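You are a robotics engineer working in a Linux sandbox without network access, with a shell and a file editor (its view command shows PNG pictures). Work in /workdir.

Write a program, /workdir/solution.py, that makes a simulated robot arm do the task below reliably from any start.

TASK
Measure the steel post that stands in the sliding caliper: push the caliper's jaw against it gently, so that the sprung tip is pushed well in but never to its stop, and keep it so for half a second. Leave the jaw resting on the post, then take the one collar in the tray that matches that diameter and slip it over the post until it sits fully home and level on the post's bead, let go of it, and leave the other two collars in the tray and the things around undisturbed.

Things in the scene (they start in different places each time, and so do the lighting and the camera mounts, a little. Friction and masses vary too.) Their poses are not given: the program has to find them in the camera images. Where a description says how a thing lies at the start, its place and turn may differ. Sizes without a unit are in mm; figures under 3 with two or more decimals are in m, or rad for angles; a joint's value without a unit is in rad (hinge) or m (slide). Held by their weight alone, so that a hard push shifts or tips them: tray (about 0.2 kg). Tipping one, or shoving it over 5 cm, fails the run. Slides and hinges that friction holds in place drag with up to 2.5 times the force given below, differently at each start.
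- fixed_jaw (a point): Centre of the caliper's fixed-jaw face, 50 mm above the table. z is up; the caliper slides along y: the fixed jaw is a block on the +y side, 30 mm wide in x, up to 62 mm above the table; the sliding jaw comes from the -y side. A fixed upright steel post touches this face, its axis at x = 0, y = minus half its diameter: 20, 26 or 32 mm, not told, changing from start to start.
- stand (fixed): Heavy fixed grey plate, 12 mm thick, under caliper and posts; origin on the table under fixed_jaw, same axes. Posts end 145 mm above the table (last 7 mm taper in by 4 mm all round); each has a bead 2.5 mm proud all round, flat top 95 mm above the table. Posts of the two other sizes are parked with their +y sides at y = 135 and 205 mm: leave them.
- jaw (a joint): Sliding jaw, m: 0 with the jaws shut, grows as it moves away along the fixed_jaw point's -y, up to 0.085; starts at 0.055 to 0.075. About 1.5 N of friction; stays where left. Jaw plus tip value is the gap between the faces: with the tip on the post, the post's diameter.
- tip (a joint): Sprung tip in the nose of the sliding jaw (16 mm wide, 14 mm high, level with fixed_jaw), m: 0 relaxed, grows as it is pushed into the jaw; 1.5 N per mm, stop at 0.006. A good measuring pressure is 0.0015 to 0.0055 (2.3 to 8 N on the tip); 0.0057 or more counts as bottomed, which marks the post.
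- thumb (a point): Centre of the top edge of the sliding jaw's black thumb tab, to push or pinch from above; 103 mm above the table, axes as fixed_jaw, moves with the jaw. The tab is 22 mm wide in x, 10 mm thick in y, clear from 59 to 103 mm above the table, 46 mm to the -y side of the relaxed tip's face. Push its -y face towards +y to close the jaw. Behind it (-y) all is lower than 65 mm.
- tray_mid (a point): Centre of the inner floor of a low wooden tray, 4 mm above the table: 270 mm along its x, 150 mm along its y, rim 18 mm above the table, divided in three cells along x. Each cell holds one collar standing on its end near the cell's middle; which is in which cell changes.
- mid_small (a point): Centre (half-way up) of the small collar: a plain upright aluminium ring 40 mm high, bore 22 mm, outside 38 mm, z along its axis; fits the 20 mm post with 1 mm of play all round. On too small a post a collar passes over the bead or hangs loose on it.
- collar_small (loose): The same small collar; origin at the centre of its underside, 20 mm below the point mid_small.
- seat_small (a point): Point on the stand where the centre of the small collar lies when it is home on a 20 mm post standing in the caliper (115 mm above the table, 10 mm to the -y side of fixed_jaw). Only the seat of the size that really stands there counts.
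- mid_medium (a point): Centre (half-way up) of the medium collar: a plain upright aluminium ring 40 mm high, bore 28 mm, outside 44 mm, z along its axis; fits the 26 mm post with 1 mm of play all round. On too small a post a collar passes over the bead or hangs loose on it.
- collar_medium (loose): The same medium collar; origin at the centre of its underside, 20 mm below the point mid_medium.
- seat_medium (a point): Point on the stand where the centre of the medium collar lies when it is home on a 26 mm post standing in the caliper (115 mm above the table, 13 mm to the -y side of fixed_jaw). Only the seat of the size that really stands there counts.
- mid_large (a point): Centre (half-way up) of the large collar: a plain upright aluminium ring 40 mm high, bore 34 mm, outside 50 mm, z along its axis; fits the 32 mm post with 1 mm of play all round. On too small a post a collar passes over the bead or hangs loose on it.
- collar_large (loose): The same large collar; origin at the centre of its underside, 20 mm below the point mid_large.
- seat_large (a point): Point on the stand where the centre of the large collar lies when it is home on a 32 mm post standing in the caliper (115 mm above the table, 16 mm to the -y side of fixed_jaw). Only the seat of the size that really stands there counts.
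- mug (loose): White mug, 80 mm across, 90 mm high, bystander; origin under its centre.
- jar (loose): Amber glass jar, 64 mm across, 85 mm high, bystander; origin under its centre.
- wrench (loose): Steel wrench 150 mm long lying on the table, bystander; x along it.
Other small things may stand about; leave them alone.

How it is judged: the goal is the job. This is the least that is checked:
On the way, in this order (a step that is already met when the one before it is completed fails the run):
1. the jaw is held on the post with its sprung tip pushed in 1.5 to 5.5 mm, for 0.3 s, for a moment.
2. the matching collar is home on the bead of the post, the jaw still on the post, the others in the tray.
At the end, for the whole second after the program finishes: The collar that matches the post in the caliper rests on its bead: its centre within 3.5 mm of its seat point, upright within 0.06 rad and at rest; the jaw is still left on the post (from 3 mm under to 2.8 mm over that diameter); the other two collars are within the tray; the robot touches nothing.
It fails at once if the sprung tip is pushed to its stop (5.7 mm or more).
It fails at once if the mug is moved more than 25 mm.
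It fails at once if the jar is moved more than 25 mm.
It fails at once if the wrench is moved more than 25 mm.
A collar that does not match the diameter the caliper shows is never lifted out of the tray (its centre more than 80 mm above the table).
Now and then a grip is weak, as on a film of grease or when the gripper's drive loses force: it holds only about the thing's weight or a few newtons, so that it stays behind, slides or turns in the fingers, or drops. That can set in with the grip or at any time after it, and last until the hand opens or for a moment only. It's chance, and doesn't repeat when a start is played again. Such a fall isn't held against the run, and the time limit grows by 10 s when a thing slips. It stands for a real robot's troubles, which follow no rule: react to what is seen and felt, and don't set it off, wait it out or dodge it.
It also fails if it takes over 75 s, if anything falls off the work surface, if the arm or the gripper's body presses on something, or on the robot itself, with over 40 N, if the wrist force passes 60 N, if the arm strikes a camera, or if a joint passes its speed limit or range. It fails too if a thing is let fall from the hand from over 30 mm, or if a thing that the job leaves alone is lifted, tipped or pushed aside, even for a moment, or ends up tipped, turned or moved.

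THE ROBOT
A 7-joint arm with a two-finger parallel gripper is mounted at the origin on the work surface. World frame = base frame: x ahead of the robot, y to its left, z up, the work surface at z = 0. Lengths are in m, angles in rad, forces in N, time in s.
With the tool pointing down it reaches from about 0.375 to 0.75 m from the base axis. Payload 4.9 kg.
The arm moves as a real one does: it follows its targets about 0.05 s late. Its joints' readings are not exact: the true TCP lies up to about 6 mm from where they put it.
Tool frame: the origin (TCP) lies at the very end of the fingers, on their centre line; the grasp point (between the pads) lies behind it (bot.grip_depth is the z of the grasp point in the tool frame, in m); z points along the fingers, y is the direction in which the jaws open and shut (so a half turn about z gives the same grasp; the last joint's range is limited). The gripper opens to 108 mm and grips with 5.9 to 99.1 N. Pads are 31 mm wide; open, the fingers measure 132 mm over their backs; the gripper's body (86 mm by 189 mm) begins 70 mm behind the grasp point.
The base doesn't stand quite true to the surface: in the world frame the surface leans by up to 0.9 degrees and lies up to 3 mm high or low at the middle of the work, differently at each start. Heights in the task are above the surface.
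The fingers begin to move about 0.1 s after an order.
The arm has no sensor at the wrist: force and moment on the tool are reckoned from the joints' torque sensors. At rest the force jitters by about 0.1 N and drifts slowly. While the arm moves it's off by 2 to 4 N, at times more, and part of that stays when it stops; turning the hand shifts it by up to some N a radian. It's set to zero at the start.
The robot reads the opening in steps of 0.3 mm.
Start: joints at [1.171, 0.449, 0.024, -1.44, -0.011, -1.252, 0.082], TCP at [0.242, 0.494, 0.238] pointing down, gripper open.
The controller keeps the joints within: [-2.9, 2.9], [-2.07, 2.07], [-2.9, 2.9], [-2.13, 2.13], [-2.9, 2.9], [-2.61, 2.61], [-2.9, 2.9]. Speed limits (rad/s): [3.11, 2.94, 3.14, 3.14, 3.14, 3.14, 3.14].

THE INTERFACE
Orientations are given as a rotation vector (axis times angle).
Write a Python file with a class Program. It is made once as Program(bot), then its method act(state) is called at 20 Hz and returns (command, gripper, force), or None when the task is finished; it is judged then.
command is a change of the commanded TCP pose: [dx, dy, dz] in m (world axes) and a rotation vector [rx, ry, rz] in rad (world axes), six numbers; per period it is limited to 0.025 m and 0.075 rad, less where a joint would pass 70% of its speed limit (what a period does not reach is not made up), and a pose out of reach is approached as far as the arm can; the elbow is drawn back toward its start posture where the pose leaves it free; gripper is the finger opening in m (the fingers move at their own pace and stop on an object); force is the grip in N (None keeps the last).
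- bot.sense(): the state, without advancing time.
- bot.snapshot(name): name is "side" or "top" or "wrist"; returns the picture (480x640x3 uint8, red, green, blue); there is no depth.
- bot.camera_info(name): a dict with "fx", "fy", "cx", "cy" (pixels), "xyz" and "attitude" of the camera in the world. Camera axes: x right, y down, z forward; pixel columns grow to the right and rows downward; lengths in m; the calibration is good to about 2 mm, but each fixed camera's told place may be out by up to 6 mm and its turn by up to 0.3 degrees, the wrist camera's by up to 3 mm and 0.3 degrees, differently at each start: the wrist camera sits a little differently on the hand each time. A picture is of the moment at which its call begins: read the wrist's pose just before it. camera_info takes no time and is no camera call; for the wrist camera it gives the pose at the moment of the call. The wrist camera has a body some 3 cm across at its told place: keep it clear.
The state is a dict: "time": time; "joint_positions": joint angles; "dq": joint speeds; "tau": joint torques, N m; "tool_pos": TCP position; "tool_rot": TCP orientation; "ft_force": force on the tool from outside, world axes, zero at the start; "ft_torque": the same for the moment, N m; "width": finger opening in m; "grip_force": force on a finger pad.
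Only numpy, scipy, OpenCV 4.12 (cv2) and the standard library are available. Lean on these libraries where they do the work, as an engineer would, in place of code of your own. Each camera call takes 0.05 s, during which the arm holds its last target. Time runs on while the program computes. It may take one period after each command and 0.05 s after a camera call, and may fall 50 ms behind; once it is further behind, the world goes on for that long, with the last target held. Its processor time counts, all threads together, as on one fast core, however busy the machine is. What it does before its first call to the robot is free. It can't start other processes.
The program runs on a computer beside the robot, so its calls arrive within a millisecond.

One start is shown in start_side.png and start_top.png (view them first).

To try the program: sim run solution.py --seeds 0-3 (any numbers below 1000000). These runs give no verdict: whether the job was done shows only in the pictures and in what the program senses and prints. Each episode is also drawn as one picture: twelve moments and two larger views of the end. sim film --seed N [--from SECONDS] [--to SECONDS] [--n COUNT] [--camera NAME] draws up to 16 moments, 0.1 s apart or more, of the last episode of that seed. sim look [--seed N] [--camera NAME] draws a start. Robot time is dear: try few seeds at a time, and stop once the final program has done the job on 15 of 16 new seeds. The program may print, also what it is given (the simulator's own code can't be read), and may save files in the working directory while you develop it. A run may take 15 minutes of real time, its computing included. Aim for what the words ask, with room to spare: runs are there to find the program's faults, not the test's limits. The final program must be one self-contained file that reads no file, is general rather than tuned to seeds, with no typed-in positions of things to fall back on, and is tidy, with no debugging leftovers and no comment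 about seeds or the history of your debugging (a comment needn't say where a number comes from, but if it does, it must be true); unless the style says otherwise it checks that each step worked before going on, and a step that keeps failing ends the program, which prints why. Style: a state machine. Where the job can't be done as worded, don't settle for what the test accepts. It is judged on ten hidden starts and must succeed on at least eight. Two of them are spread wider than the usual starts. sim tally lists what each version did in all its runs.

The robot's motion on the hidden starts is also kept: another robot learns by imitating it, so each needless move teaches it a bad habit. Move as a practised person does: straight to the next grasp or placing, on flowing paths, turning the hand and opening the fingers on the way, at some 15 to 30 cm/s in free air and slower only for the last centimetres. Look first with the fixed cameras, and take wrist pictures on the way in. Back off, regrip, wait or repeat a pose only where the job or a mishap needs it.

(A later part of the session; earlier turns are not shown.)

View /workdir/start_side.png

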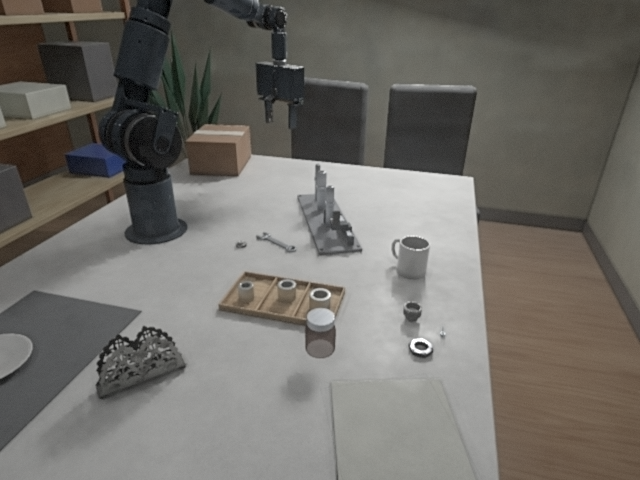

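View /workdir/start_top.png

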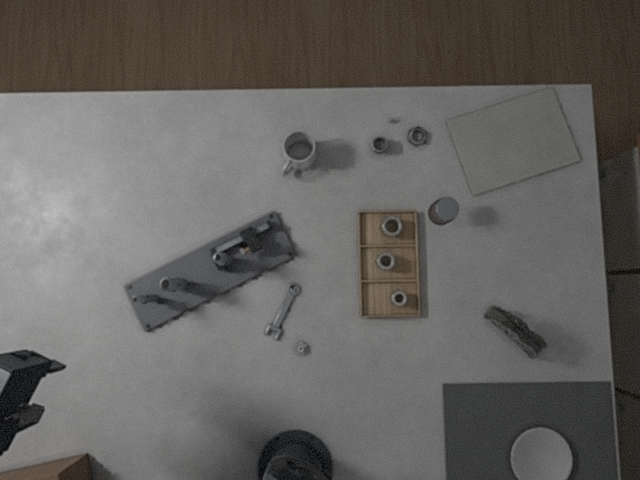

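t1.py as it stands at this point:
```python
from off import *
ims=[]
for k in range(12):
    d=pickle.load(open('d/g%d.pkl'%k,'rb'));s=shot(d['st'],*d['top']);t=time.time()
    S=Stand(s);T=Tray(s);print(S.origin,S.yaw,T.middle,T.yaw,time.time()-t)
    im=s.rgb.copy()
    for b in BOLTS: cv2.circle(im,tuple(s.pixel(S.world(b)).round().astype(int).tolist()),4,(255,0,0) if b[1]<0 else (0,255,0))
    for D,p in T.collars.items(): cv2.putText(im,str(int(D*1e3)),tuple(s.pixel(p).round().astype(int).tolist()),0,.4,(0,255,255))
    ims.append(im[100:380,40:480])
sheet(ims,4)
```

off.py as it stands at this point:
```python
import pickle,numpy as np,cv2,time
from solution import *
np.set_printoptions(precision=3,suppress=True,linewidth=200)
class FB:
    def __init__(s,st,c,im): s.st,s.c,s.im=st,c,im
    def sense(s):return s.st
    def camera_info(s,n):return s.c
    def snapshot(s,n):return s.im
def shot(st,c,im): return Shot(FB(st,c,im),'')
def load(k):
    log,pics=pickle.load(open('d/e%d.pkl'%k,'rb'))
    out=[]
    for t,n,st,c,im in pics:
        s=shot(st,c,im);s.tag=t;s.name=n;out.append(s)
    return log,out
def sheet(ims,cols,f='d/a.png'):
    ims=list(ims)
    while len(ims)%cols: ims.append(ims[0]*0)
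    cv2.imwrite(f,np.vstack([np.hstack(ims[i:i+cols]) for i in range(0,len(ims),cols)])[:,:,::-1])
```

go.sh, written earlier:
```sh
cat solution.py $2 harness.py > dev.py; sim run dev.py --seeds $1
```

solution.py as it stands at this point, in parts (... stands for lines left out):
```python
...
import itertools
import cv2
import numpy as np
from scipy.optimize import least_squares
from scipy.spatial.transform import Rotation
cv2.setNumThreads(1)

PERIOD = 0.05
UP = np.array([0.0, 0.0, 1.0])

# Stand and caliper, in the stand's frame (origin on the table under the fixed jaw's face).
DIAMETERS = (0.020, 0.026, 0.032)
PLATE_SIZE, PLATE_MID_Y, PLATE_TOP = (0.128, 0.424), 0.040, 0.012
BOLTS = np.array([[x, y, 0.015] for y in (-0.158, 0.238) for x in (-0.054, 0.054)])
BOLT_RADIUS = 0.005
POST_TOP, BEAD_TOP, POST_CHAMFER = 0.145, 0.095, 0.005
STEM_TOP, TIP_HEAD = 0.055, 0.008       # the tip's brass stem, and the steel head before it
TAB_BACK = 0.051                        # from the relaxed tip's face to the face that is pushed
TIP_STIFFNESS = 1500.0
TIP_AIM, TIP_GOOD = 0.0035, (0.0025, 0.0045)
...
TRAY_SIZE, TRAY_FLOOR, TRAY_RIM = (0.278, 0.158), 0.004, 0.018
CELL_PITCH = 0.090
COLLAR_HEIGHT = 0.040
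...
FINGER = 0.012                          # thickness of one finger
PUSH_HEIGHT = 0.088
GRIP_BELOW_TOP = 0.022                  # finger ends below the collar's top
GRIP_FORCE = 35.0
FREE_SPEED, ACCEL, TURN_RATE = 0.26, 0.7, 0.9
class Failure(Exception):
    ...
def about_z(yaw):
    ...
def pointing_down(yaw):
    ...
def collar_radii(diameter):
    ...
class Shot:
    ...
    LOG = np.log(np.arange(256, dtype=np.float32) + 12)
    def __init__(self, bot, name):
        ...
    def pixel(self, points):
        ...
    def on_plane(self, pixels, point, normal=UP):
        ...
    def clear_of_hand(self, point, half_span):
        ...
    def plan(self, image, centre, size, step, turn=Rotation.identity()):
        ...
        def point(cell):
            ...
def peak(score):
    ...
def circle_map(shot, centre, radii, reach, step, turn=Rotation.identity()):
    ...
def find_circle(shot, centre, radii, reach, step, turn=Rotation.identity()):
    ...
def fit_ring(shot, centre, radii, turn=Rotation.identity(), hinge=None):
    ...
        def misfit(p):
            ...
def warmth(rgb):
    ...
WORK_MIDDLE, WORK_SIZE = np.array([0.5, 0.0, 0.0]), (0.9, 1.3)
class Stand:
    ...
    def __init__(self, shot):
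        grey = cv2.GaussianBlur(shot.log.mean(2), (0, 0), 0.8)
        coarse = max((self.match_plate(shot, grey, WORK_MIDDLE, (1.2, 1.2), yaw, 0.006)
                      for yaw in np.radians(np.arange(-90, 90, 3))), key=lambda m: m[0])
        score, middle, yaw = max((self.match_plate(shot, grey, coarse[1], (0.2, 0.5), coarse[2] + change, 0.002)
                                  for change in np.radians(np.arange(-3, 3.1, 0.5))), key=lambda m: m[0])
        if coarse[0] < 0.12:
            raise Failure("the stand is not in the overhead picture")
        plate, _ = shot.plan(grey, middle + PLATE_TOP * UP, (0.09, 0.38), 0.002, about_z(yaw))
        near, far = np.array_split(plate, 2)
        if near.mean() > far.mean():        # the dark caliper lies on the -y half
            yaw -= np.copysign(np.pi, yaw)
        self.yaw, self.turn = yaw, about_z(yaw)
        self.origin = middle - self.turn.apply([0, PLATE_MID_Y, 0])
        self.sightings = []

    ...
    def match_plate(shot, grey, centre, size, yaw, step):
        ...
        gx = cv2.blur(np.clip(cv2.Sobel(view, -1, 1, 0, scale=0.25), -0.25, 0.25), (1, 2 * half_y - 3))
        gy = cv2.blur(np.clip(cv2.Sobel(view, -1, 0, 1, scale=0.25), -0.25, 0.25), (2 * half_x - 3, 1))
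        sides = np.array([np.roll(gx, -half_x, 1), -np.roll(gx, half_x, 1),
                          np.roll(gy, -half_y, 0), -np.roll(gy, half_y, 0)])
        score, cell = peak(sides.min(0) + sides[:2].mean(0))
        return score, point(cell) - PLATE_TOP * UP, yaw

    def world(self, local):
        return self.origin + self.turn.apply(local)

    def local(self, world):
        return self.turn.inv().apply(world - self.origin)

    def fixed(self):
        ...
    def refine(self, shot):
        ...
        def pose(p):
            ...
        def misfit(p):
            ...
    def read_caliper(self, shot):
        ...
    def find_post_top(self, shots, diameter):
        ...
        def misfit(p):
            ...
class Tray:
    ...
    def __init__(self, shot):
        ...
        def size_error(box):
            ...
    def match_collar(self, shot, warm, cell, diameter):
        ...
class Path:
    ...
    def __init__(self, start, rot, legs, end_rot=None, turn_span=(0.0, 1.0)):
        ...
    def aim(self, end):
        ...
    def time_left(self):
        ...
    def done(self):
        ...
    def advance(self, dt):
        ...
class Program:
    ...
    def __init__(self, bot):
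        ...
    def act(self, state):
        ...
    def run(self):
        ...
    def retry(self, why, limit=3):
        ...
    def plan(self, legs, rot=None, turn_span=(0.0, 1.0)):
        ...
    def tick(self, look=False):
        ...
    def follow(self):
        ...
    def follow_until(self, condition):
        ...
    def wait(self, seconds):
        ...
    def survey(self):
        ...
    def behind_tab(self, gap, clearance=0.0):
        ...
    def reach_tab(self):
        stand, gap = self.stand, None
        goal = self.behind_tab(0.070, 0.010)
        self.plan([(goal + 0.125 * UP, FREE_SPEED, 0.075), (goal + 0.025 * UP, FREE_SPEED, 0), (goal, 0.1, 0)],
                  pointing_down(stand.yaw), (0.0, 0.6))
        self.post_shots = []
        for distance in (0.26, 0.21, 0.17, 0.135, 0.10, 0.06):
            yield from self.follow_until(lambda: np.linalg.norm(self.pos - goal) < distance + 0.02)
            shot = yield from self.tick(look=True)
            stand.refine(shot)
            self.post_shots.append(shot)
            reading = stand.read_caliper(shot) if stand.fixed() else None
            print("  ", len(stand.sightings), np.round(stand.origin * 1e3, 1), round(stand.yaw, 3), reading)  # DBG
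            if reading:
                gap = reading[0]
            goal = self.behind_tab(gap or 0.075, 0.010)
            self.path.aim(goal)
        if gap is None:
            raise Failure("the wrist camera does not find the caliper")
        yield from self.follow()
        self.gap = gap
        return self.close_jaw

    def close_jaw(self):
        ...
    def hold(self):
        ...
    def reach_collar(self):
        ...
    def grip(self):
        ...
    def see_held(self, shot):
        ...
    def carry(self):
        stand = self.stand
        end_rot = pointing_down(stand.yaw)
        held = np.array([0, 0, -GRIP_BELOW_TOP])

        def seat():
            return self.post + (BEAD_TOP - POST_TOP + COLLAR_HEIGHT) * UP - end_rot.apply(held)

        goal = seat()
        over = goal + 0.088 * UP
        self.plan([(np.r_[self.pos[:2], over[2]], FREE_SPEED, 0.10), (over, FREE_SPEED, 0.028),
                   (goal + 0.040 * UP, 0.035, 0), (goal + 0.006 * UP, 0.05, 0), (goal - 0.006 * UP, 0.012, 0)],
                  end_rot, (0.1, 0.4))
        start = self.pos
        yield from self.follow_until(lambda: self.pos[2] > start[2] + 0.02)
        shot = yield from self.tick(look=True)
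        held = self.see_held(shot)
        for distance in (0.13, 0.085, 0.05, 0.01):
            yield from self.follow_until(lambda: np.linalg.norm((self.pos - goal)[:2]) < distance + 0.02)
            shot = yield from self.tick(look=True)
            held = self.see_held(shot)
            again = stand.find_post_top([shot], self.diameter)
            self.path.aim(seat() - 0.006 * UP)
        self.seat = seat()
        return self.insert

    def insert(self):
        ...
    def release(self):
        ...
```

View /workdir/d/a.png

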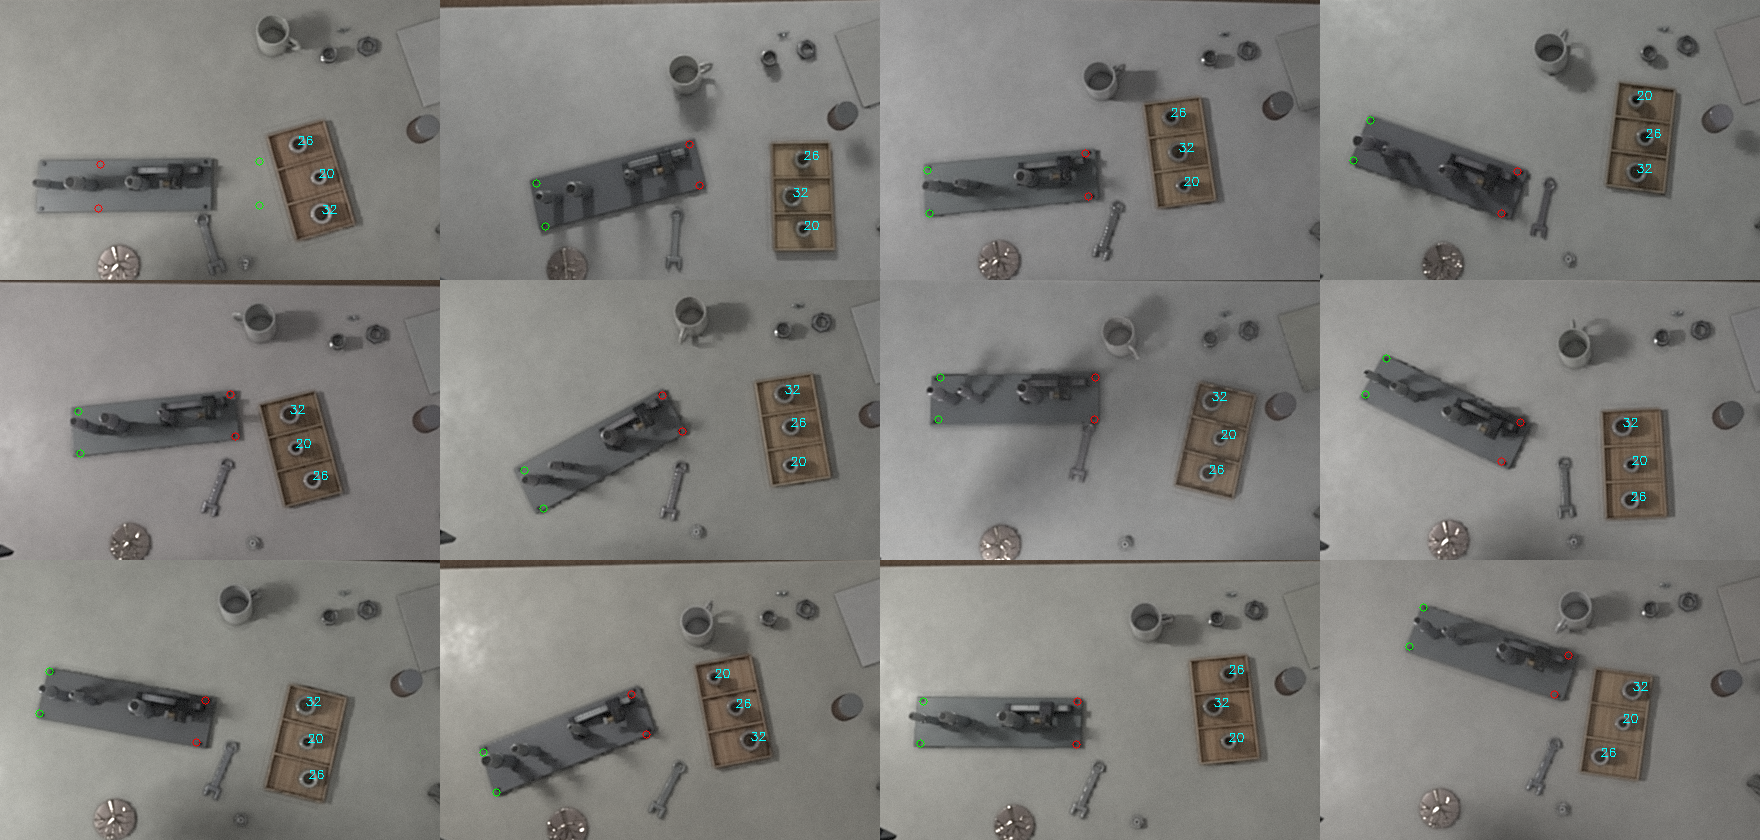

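```bash
cd /workdir; python3 - <<'E'
s=open('solution.py').read()
a=s.index('        coarse = max((self.match_plate');b=s.index('    def world(self')
s=s[:a]+'''        score, middle, yaw = max((self.match_plate(shot, grey, WORK_MIDDLE, (1.2, 1.2), yaw, 0.005)
                                  for yaw in np.radians(np.arange(-90, 90, 2.5))), key=lambda m: m[0])
        score, middle, yaw = max((self.match_plate(shot, grey, middle, (0.18, 0.52), yaw + change, 0.002)
                                  for change in np.radians(np.arange(-3, 3.1, 0.5))), key=lambda m: m[0])
        print("  stand score", score)  # DBG
        if score < 0.1:
            raise Failure("the stand is not in the overhead picture")
        self.hand_rot = pointing_down(yaw)
        line, _ = shot.plan(warmth(shot.rgb), middle + STEM_TOP * UP, (0.024, 0.28), 0.002, about_z(yaw))
        near, far = (half.max() for half in np.array_split(cv2.blur(line, (5, 5)), 2))
        print("  brass", near, far)  # DBG
        if far > near + 0.03:               # the brass stem lies on the -y half
            yaw += np.pi
        self.yaw, self.turn = yaw, about_z(yaw)
        self.origin = middle - self.turn.apply([0, PLATE_MID_Y, 0])
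        self.sightings = []

    @staticmethod
    def match_plate(shot, grey, centre, size, yaw, step):
        """Best place for a dark rectangle of the plate's size, with dark bolts, that is turned by yaw."""
        view, point = shot.plan(grey, centre + PLATE_TOP * UP, size, step, about_z(yaw))
        half_x, half_y = (round(side / 2 / step) for side in PLATE_SIZE)

        def at(image, x, y):
            return image[half_y + y:image.shape[0] - half_y + y, half_x + x:image.shape[1] - half_x + x]

        gx, gy = (np.clip(cv2.Sobel(view, -1, *order, scale=0.00125 / step), -0.25, 0.25)
                  for order in ((1, 0), (0, 1)))
        gx, gy = cv2.blur(gx, (1, 2 * half_y - 3)), cv2.blur(gy, (2 * half_x - 3, 1))
        spots = np.minimum(cv2.morphologyEx(view, cv2.MORPH_BLACKHAT, np.ones([round(0.008 / step) * 2 + 1] * 2)), 0.25)
        bolts = sum(at(spots, round(x / step), round((y - PLATE_MID_Y) / step)) for x, y, _ in BOLTS) / 4
        sides = np.minimum(at(gx, half_x, 0), -at(gx, -half_x, 0))
        score, cell = peak(sides + (at(gy, 0, half_y) - at(gy, 0, -half_y) + bolts) / 2)
        return score, point(cell + (half_x, half_y)) - PLATE_TOP * UP, yaw

'''+s[b:]
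s=s.replace("pointing_down(stand.yaw)","stand.hand_rot")
open('solution.py','w').write(s)
E
python3 t1.py | grep -v tray
```

View /workdir/d/a.png

```text
  stand score 0.34527119994163513
  brass 0.06263392 0.0020700404
[0.485 0.226 0.   ] 0.0 [ 0.496 -0.176  0.   ] 0.26984914173380714 0.2918367385864258
  stand score 0.5253819227218628
  brass 0.079549395 0.0014821358
[0.493 0.135 0.   ] 0.23561944901923448 [ 0.447 -0.288  0.   ] -0.009615209957676285 0.3056926727294922
  stand score 0.4290376603603363
  brass 0.06729674 -0.00503801
[0.488 0.238 0.   ] 0.11344640137963141 [ 0.568 -0.15   0.   ] 0.14888994627430518 0.3428995609283447
  stand score 0.44412484765052795
  brass 0.062315393 -0.00859941
[0.509 0.277 0.   ] -0.3490658503988659 [ 0.59  -0.201  0.   ] -0.139095971628457 0.28435182571411133
  stand score 0.43778401613235474
  brass 0.06354553 -0.0010987711
[0.589 0.2   0.   ] 0.12217304763960306 [ 0.524 -0.133  0.   ] 0.25994016846313794 0.33751630783081055
  stand score 0.33341312408447266
  brass 0.07480089 0.00015985518
[0.509 0.186 0.   ] 0.5497787143782138 [ 0.554 -0.258  0.   ] 0.1746722085244441 0.258211612701416
  stand score 0.4011814594268799
  brass 0.046727225 -0.0053659067
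[0.649 0.226 0.   ] 0.03490658503988659 [ 0.549 -0.243  0.   ] -0.21866896131309765 0.286191463470459
  stand score 0.38591745495796204
  brass 0.059562616 -0.0016010696
[0.592 0.291 0.   ] -0.41887902047863906 [ 0.484 -0.162  0.   ] 0.06731387662051791 0.2984476089477539
  stand score 0.45197948813438416
  brass 0.069050625 -0.0063348957
[0.556 0.242 0.   ] -0.15707963267948966 [ 0.486 -0.177  0.   ] -0.21608502926544837 0.3668186664581299
  stand score 0.36838892102241516
  brass 0.07418305 0.0023975002
[0.517 0.261 0.   ] 0.32288591161895097 [ 0.576 -0.125  0.   ] 0.16514866124253658 0.28411316871643066
  stand score 0.4748568832874298
  brass 0.07108986 0.004518527
[0.535 0.293 0.   ] -0.008726646259971648 [ 0.563 -0.241  0.   ] 0.08550529752609037 0.32141947746276855
  stand score 0.38937029242515564
  brass 0.0690838 -0.0041249283
[0.676 0.146 0.   ] -0.28797932657906433 [ 0.51  -0.147  0.   ] -0.1171087805107085 0.3315396308898926
```

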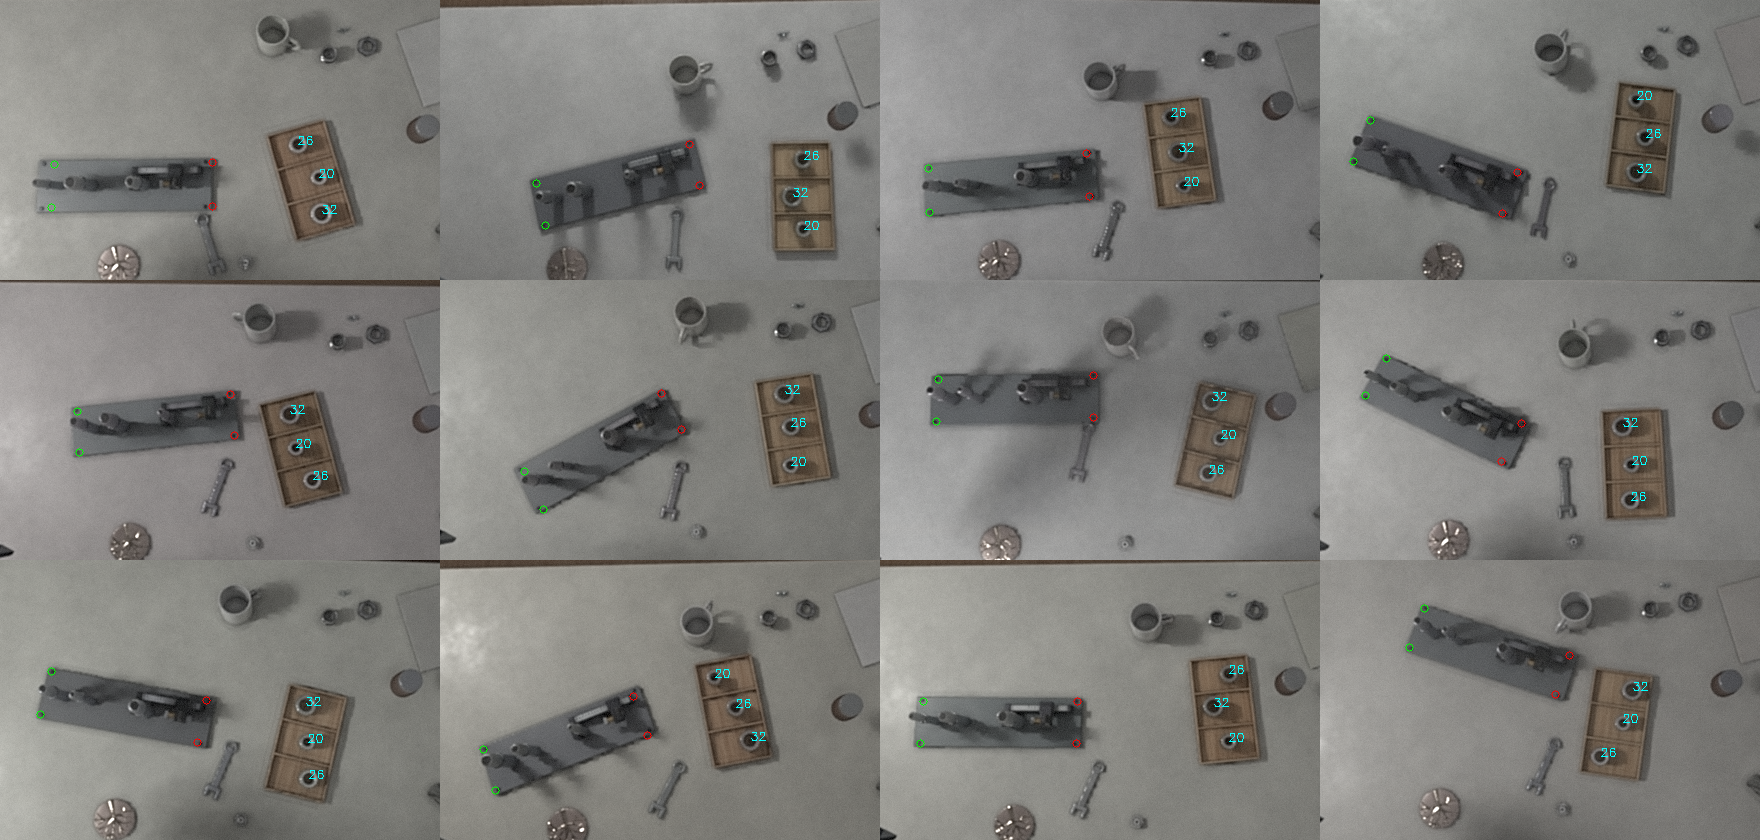

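```bash
cd /workdir; python3 - <<'E'
s=open('solution.py').read()
a=s.index('        score, middle, yaw = max((self.match_plate(shot, grey, middle');b=s.index('        print("  stand score')
s=s[:a]+'''        if score < 0.1:
            raise Failure("the stand is not in the overhead picture")
        print("  stand score", score)  # DBG
        score, middle, yaw = max((self.match_bolts(shot, grey, middle, yaw + change)
                                  for change in np.radians(np.arange(-3, 3.1, 0.5))), key=lambda m: m[0])
'''+s[b:]
s=s.replace('''        if score < 0.1:
            raise Failure("the stand is not in the overhead picture")
        self.hand_rot''','''        self.hand_rot''')
s=s.replace("self.match_plate(shot, grey, WORK_MIDDLE, (1.2, 1.2), yaw, 0.005)","self.match_plate(shot, grey, yaw)")
a=s.index('    @staticmethod\n    def match_plate');b=s.index('    def world(self')
s=s[:a]+'''    @staticmethod
    def match_plate(shot, grey, yaw):
        """Best place for a dark rectangle of the plate's size that is turned by yaw."""
        step = 0.005
        view, point = shot.plan(grey, WORK_MIDDLE + PLATE_TOP * UP, (1.2, 1.2), step, about_z(yaw))
        half_x, half_y = (round(side / 2 / step) for side in PLATE_SIZE)
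        gx, gy = (np.clip(cv2.Sobel(view, -1, *order, scale=0.25), -0.25, 0.25) for order in ((1, 0), (0, 1)))
        gx = cv2.blur(gx, (1, 2 * half_y - 3))[half_y:-half_y]
        gy = cv2.blur(gy, (2 * half_x - 3, 1))[:, half_x:-half_x]
        sides = np.minimum(gx[:, 2 * half_x:], -gx[:, :-2 * half_x])
        ends = np.minimum(gy[2 * half_y:], -gy[:-2 * half_y])
        score, cell = peak(sides + ends / 2)
        return score, point(cell + (half_x, half_y)) - PLATE_TOP * UP, yaw

    @staticmethod
    def match_bolts(shot, grey, middle, yaw):
        """Best place near middle for four dark spots laid out like the bolts."""
        turn, total = about_z(yaw), 0
        for bolt in BOLTS:
            place = middle + turn.apply(bolt - [0, PLATE_MID_Y, 0])
            view, point = shot.plan(grey, place, (0.03, 0.08), 0.001, turn)
            view = cv2.GaussianBlur(view, (0, 0), 2.5)
            xx, yy, xy = (cv2.Sobel(view, -1, *order) for order in ((2, 0), (0, 2), (1, 1)))
            total = total + np.sqrt(np.maximum(xx + yy - np.hypot(xx - yy, 2 * xy), 0))
        score, cell = peak(total[5:-5, 5:-5])
        return score, middle + point(cell + 5) - place, yaw

'''+s[b:]
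s=s.replace("(0.128, 0.424)","(0.130, 0.428)")
open('solution.py','w').write(s)
E
python3 t1.py | grep -v "  tray\|brass"; sh go.sh 0
```

View /workdir/d/a.png

```text
  stand score 0.17543713748455048
  stand score 0.8559980392456055
[0.486 0.245 0.   ] 0.008726646259971648 [ 0.496 -0.176  0.   ] 0.26984914173380714 0.2357807159423828
  stand score 0.3533494472503662
  stand score 0.9025468230247498
[0.495 0.136 0.   ] 0.23561944901923448 [ 0.447 -0.288  0.   ] -0.009615209957676285 0.24428701400756836
  stand score 0.22763192653656006
  stand score 1.006953477859497
[0.49  0.232 0.   ] 0.11344640137963141 [ 0.568 -0.15   0.   ] 0.14888994627430518 0.22333717346191406
  stand score 0.28544846177101135
  stand score 0.9829009771347046
[0.507 0.269 0.   ] -0.3490658503988659 [ 0.59  -0.201  0.   ] -0.139095971628457 0.21091866493225098
  stand score 0.31053945422172546
  stand score 1.152945637702942
[0.59  0.202 0.   ] 0.12217304763960306 [ 0.524 -0.133  0.   ] 0.25994016846313794 0.25480055809020996
  stand score 0.22358110547065735
  stand score 1.1993343830108643
[0.509 0.193 0.   ] 0.5323254218582705 [ 0.554 -0.258  0.   ] 0.1746722085244441 0.22997713088989258
  stand score 0.2743731737136841
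  stand score 0.9822929501533508
[0.649 0.229 0.   ] 0.03490658503988659 [ 0.549 -0.243  0.   ] -0.21866896131309765 0.26819276809692383
  stand score 0.2203259915113449
  stand score 0.7695986032485962
[0.599 0.285 0.   ] -0.3665191429188092 [ 0.484 -0.162  0.   ] 0.06731387662051791 0.21767258644104004
  stand score 0.29508692026138306
  stand score 1.1764246225357056
[0.555 0.235 0.   ] -0.15707963267948966 [ 0.486 -0.177  0.   ] -0.21608502926544837 0.24785542488098145
  stand score 0.2694797217845917
  stand score 1.1583197116851807
[0.527 0.256 0.   ] 0.35779249665883756 [ 0.576 -0.125  0.   ] 0.16514866124253658 0.2128603458404541
  stand score 0.3153041899204254
  stand score 1.1055264472961426
[0.535 0.296 0.   ] -0.017453292519943295 [ 0.563 -0.241  0.   ] 0.08550529752609037 0.23358702659606934
  stand score 0.23365195095539093
  stand score 0.8031664490699768
[0.675 0.139 0.   ] -0.28797932657906433 [ 0.51  -0.147  0.   ] -0.1171087805107085 0.2467799186706543
seed 0: ran (17.03 s, 0.28 s of it while the program computed)
  peaks (forces smoothed over 0.04 s; joint_speed as a share of its limit): {'wrist_N': 20.07, 'joint_speed': 0.28}
  printed:
    0.00 survey
      stand score 0.1783871203660965
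      stand score 0.8384457230567932
      brass 0.061620317 0.002797458
      tray [[0.47, 0.84, 0.91], [0.91, 0.64, 0.22], [0.86, 0.91, 0.6]] (0.032, 0.02, 0.026)
      stand [0.48600679 0.24508882 0.        ] 0.008726646259971648 tray [ 0.49616528 -0.17544366  0.        ] 0.26984914173380714 0.25
    0.00 reach_tab
       2 [486.  245.1   0. ] 0.009 None
       6 [481.  236.4   7.5] 0.004 (np.float64(0.057498638574848916), np.float64(0.014523237490211614))
       10 [480.9 236.1   7.7] 0.004 (np.float64(0.05659598951041699), np.float64(0.014916297350078822))
       12 [480.9 235.8   7.8] 0.004 (np.float64(0.05536734978854658), np.float64(0.016035430878400803))
       12 [480.9 235.8   7.8] 0.004 (np.float64(0.05562063057720663), np.float64(0.016027606189250948))
       12 [480.9 235.8   7.8] 0.004 (np.float64(0.05585579317808154), np.float64(0.015544578179717064))
    3.35 close_jaw
       t 3.40 y -128.54 gap 56.06 stem 15.02 F 4.06
       t 3.50 y -126.83 gap 56.08 stem 14.98 F 3.87
       t 3.60 y -122.55 gap 56.17 stem 14.90 F 3.98
       t 3.70 y -117.82 gap 56.16 stem 14.97 F 3.92
       t 3.80 y -114.40 gap 53.24 stem 15.09 F 8.14
       t 3.90 y -110.43 gap 49.23 stem 15.07 F 8.35
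       t 4.00 y -106.14 gap 44.89 stem 15.02 F 7.13
       t 4.10 y -102.07 gap 40.82 stem 15.06 F 6.28
       t 4.20 y -99.51 gap 38.22 stem 15.02 F 5.43
       t 4.30 y -98.71 gap 37.38 stem 15.05 F 6.18
       t 4.40 y -97.87 gap 36.57 stem 14.95 F 6.47
       t 4.50 y -96.94 gap 35.57 stem 15.00 F 6.65
       t 4.60 y -96.07 gap 34.74 stem 15.01 F 6.63
       t 4.70 y -95.18 gap 33.85 stem 14.99 F 6.51
       t 4.80 y -94.12 gap 32.80 stem 14.96 F 6.74
       t 4.90 y -93.01 gap 31.68 stem 15.02 F 6.85
       t 5.00 y -91.93 gap 30.60 stem 15.00 F 6.89
       t 5.10 y -90.90 gap 29.56 stem 15.01 F 7.08
       t 5.20 y -89.89 gap 28.55 stem 15.03 F 7.53
       t 5.30 y -88.89 gap 27.58 stem 15.00 F 7.36
       t 5.40 y -87.90 gap 26.57 stem 15.01 F 7.21
       t 5.50 y -86.90 gap 25.59 stem 15.02 F 7.55
       t 5.60 y -85.91 gap 24.86 stem 14.78 F 7.79
       t 5.70 y -85.14 gap 24.95 stem 13.96 F 9.12
    5.95 hold
       t 6.00 y -82.87 gap 24.52 tip 2.85 F 11.75
       t 6.10 y -82.76 gap 24.54 tip 2.99 F 10.71
       t 6.20 y -82.76 gap 24.56 tip 3.01 F 10.72
       t 6.30 y -82.77 gap 24.55 tip 3.04 F 10.68
       t 6.40 y -82.76 gap 24.53 tip 2.95 F 10.65
       t 6.50 y -82.77 gap 24.55 tip 2.99 F 10.46
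       t 6.60 y -82.76 gap 24.57 tip 2.97 F 10.56
      post 1.5 0.69 [0.4 0.3 0. ]
      post 1.75 0.64 [-0.4  0.1  0. ]
      post 1.95 0.63 [-1.1  0.   0. ]
      post 2.2 0.7 [-1.5 -0.3  0. ]
      post 2.45 0.68 [-1.6 -0.4  0. ]
      post 2.7 0.68 [-2.   0.2  0. ]
      post 6.6 0.46 [-2.3  0.4  0. ]
      D 0.026 [ -1.21702848 -13.16606086 146.14922949]
    6.60 reach_collar
       left: gap 24.58 tip 2.12
      collar [0.68, 0.78, 0.59] [ 571.3 -157.3   34.4] [ -9.3 -13.5  -9.6] 0.6015625
      collar [0.65, 0.8, 0.57] [ 570.6 -153.3   38.3] [-0.7  4.   3.9] 0.6171875
      collar [0.65, 0.8, 0.56] [ 570.4 -152.7   37.8] [-0.2  0.6 -0.5] 0.65625
    9.70 grip
       w 66.0 f 0.0
       w 66.0 f 0.0
       w 63.2 f 0.0
       w 57.7 f 0.0
       w 51.7 f 0.0
       w 45.3 f 0.0
       w 43.7 f 35.0
    10.05 carry
      held 0.48 [  2.2   1.1 -31.5] [-0.   5.4 -0. ] 0.59375 0.044022 17.512951194075868
      held 0.56 [  5.5   1.3 -37.1] [-0.   7.4  0. ] 0.4921875 0.044022 17.481592377880588
      post 11.85 0.69 [-1.9  0.   0. ]
      held 0.52 [  5.8   1.4 -37.8] [ 0.   8.4 -0. ] 0.53125 0.044022 17.481990853557363
      post 12.0 0.68 [-1.7 -0.7  0. ]
      held 0.57 [  5.6   1.4 -37.6] [-0.   8.5  0. ] 0.546875 0.044022 17.482145611429587
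      post 12.15 0.71 [-1.6 -0.4  0. ]
      held 0.56 [  5.6   1.3 -37.6] [-0.   8.5 -0. ] 0.5 0.044022 17.48291581054218
      post 12.3 0.35 [0.  2.1 0. ]
    12.30 insert
       h 61.3 [0. 0. 0.] [-0.3 -0.1] [0. 0.]
       h 58.1 [-0.  -0.2  0.1] [-0.4 -0.8] [0. 0.]
       h 56.6 [-0.   0.   0.9] [ 0.1 -1.1] [0. 0.]
       h 55.6 [0.7 0.4 0.6] [ 0.6 -1.1] [0. 0.]
       h 54.4 [ 0.3 -0.1  0.9] [ 0.8 -0.8] [0. 0.]
       h 52.9 [ 0.1 -0.6  0.9] [ 0.8 -0.6] [0. 0.]
       h 51.2 [ 0.3 -1.3  0.9] [ 0.6 -0.4] [0. 0.]
       h 49.4 [ 0.6 -1.   1.1] [ 0.5 -0.2] [0. 0.]
       h 47.5 [ 1.  -1.   1.1] [ 0.5 -0.1] [0. 0.]
       h 45.7 [ 0.8 -0.2  1. ] [0.4 0.1] [0. 0.]
       h 43.8 [ 0.8 -0.4  0.9] [0.3 0.1] [0. 0.]
       h 42.0 [ 0.6 -0.3  1.4] [0.3 0.2] [0. 0.]
       h 40.2 [ 0.  -0.7  0.8] [0.4 0.3] [0. 0.]
       h 38.1 [-0.  -1.6  0.8] [0.4 0.3] [0. 0.]
       h 35.7 [-0.7 -0.3  1.8] [0.4 0.4] [0. 0.]
       h 33.1 [-0.8  0.8  2.3] [0.5 0.5] [0. 0.]
       h 30.6 [-1.4  1.5  2.2] [0.5 0.6] [0. 0.]
       h 28.0 [-1.1  1.7  2.1] [0.4 0.5] [0. 0.]
       h 25.4 [-0.8  2.2  1.4] [0.3 0.5] [0. 0.]
       h 22.8 [-0.1  1.1  1.7] [0.2 0.4] [0. 0.]
       h 20.3 [-0.4  0.1  0.4] [0.1 0.4] [0. 0.]
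       h 17.8 [-0.   0.7  0.9] [0.1 0.3] [0. 0.]
       h 15.3 [1.2 1.2 0.7] [0.1 0.4] [0. 0.]
       h 12.8 [1.  1.6 1.2] [0.1 0.4] [0. 0.]
       h 10.3 [0.3 2.1 1.8] [0.1 0.4] [0. 0.]
       h 7.9 [-0.4  3.6  1.7] [0.1 0.4] [0. 0.]
       h 5.9 [-1.8  3.4  3.2] [-0.1  0.4] [-0.  0.]
       h 4.9 [-1.6  3.6  3.6] [-0.3  0.4] [-0.   0.1]
       h 4.5 [-2.1  3.4  3.6] [-0.2  0.4] [-0.   0.1]
       h 4.3 [-2.3  3.1  3.9] [-0.1  0.4] [-0.1  0.2]
       h 3.9 [-2.1  3.2  3.7] [0.  0.4] [-0.1  0.2]
       h 3.4 [-1.9  2.8  3.8] [0.1 0.4] [-0.1  0.2]
       h 2.8 [-1.9  2.9  4.1] [0.1 0.4] [-0.1  0.2]
       h 2.1 [-2.   2.7  3.8] [0.1 0.4] [-0.1  0.3]
       h 1.5 [-1.7  2.6  3.6] [0.1 0.4] [-0.2  0.3]
       h 0.8 [-1.5  2.1  3.8] [0.  0.4] [-0.2  0.3]
       h 0.1 [-1.7  2.   3.8] [0.  0.4] [-0.2  0.3]
       h -0.5 [-1.6  2.2  4. ] [-0.   0.4] [-0.2  0.3]
       h -0.8 [-5.3  2.4 25.5] [-0.   0.4] [-0.2  0.3]
    14.55 release
      end 0.46 [ 0.9  0.5 -4. ] 0.5625
    Done: the collar is home on the 26 mm post.
    saved 1
seed 0 drawn, picture: /workdir/pics/film_14_0.png
1 run
```

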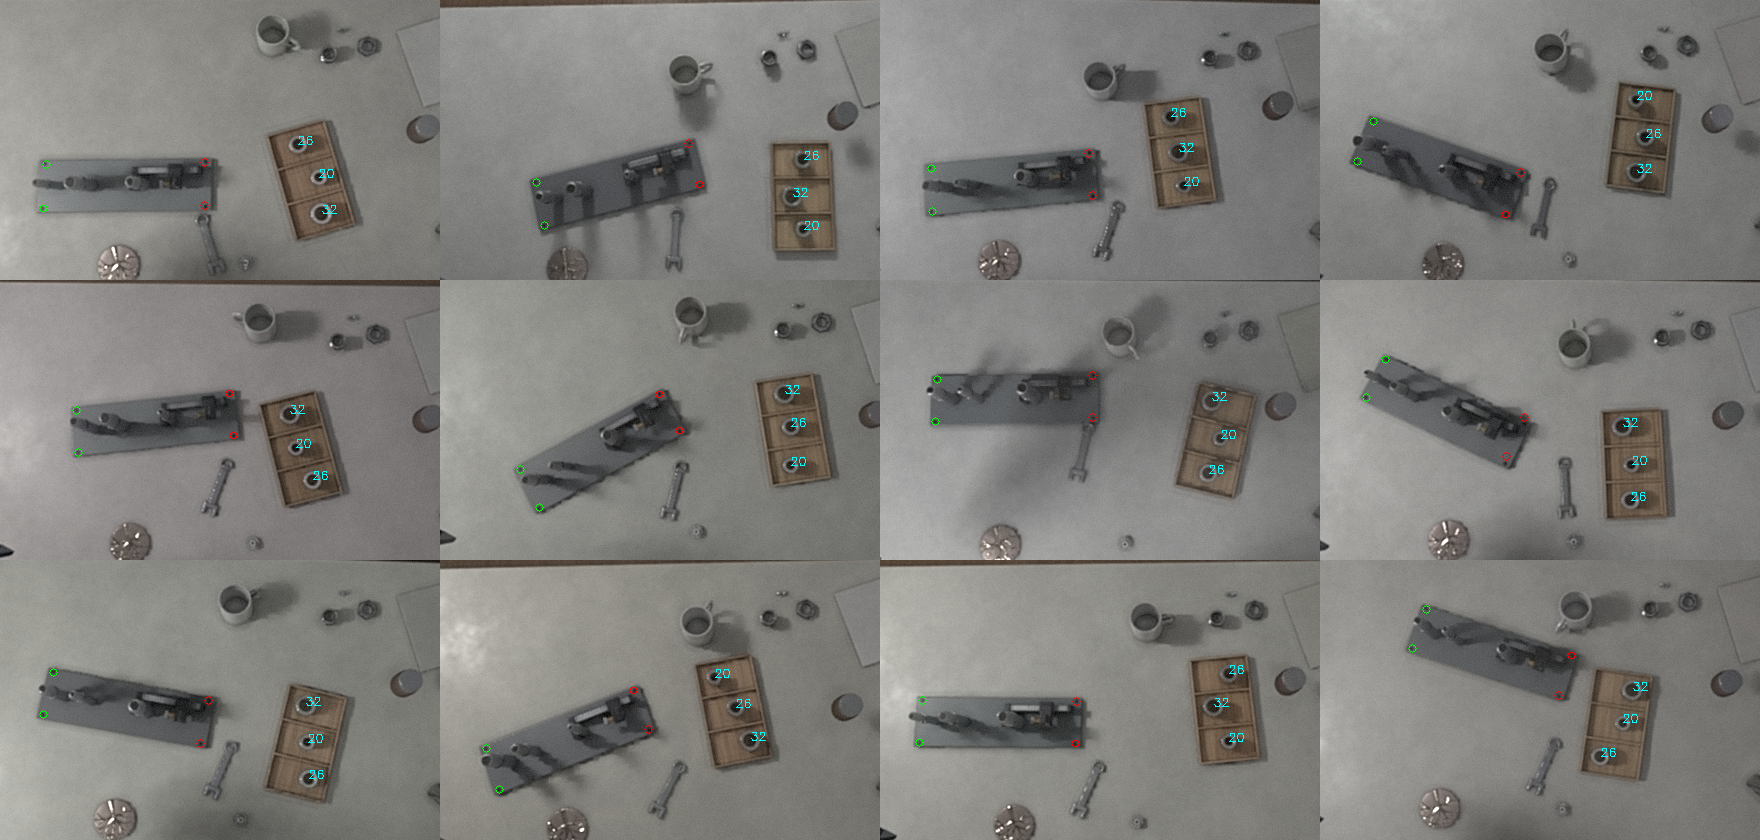

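```bash
cd /workdir; cat > t2.py <<'E'
from off import *
log,S=load(1)
ims=[cv2.resize(s.rgb[150:370,200:460],None,fx=2.4,fy=2.4,interpolation=cv2.INTER_CUBIC) for s in S if s.tag in('reach_collar','carry','release')]
sheet(ims[1:],3)
E
python3 t2.py
```

View /workdir/d/a.png

View /workdir/pics/film_14_0.png

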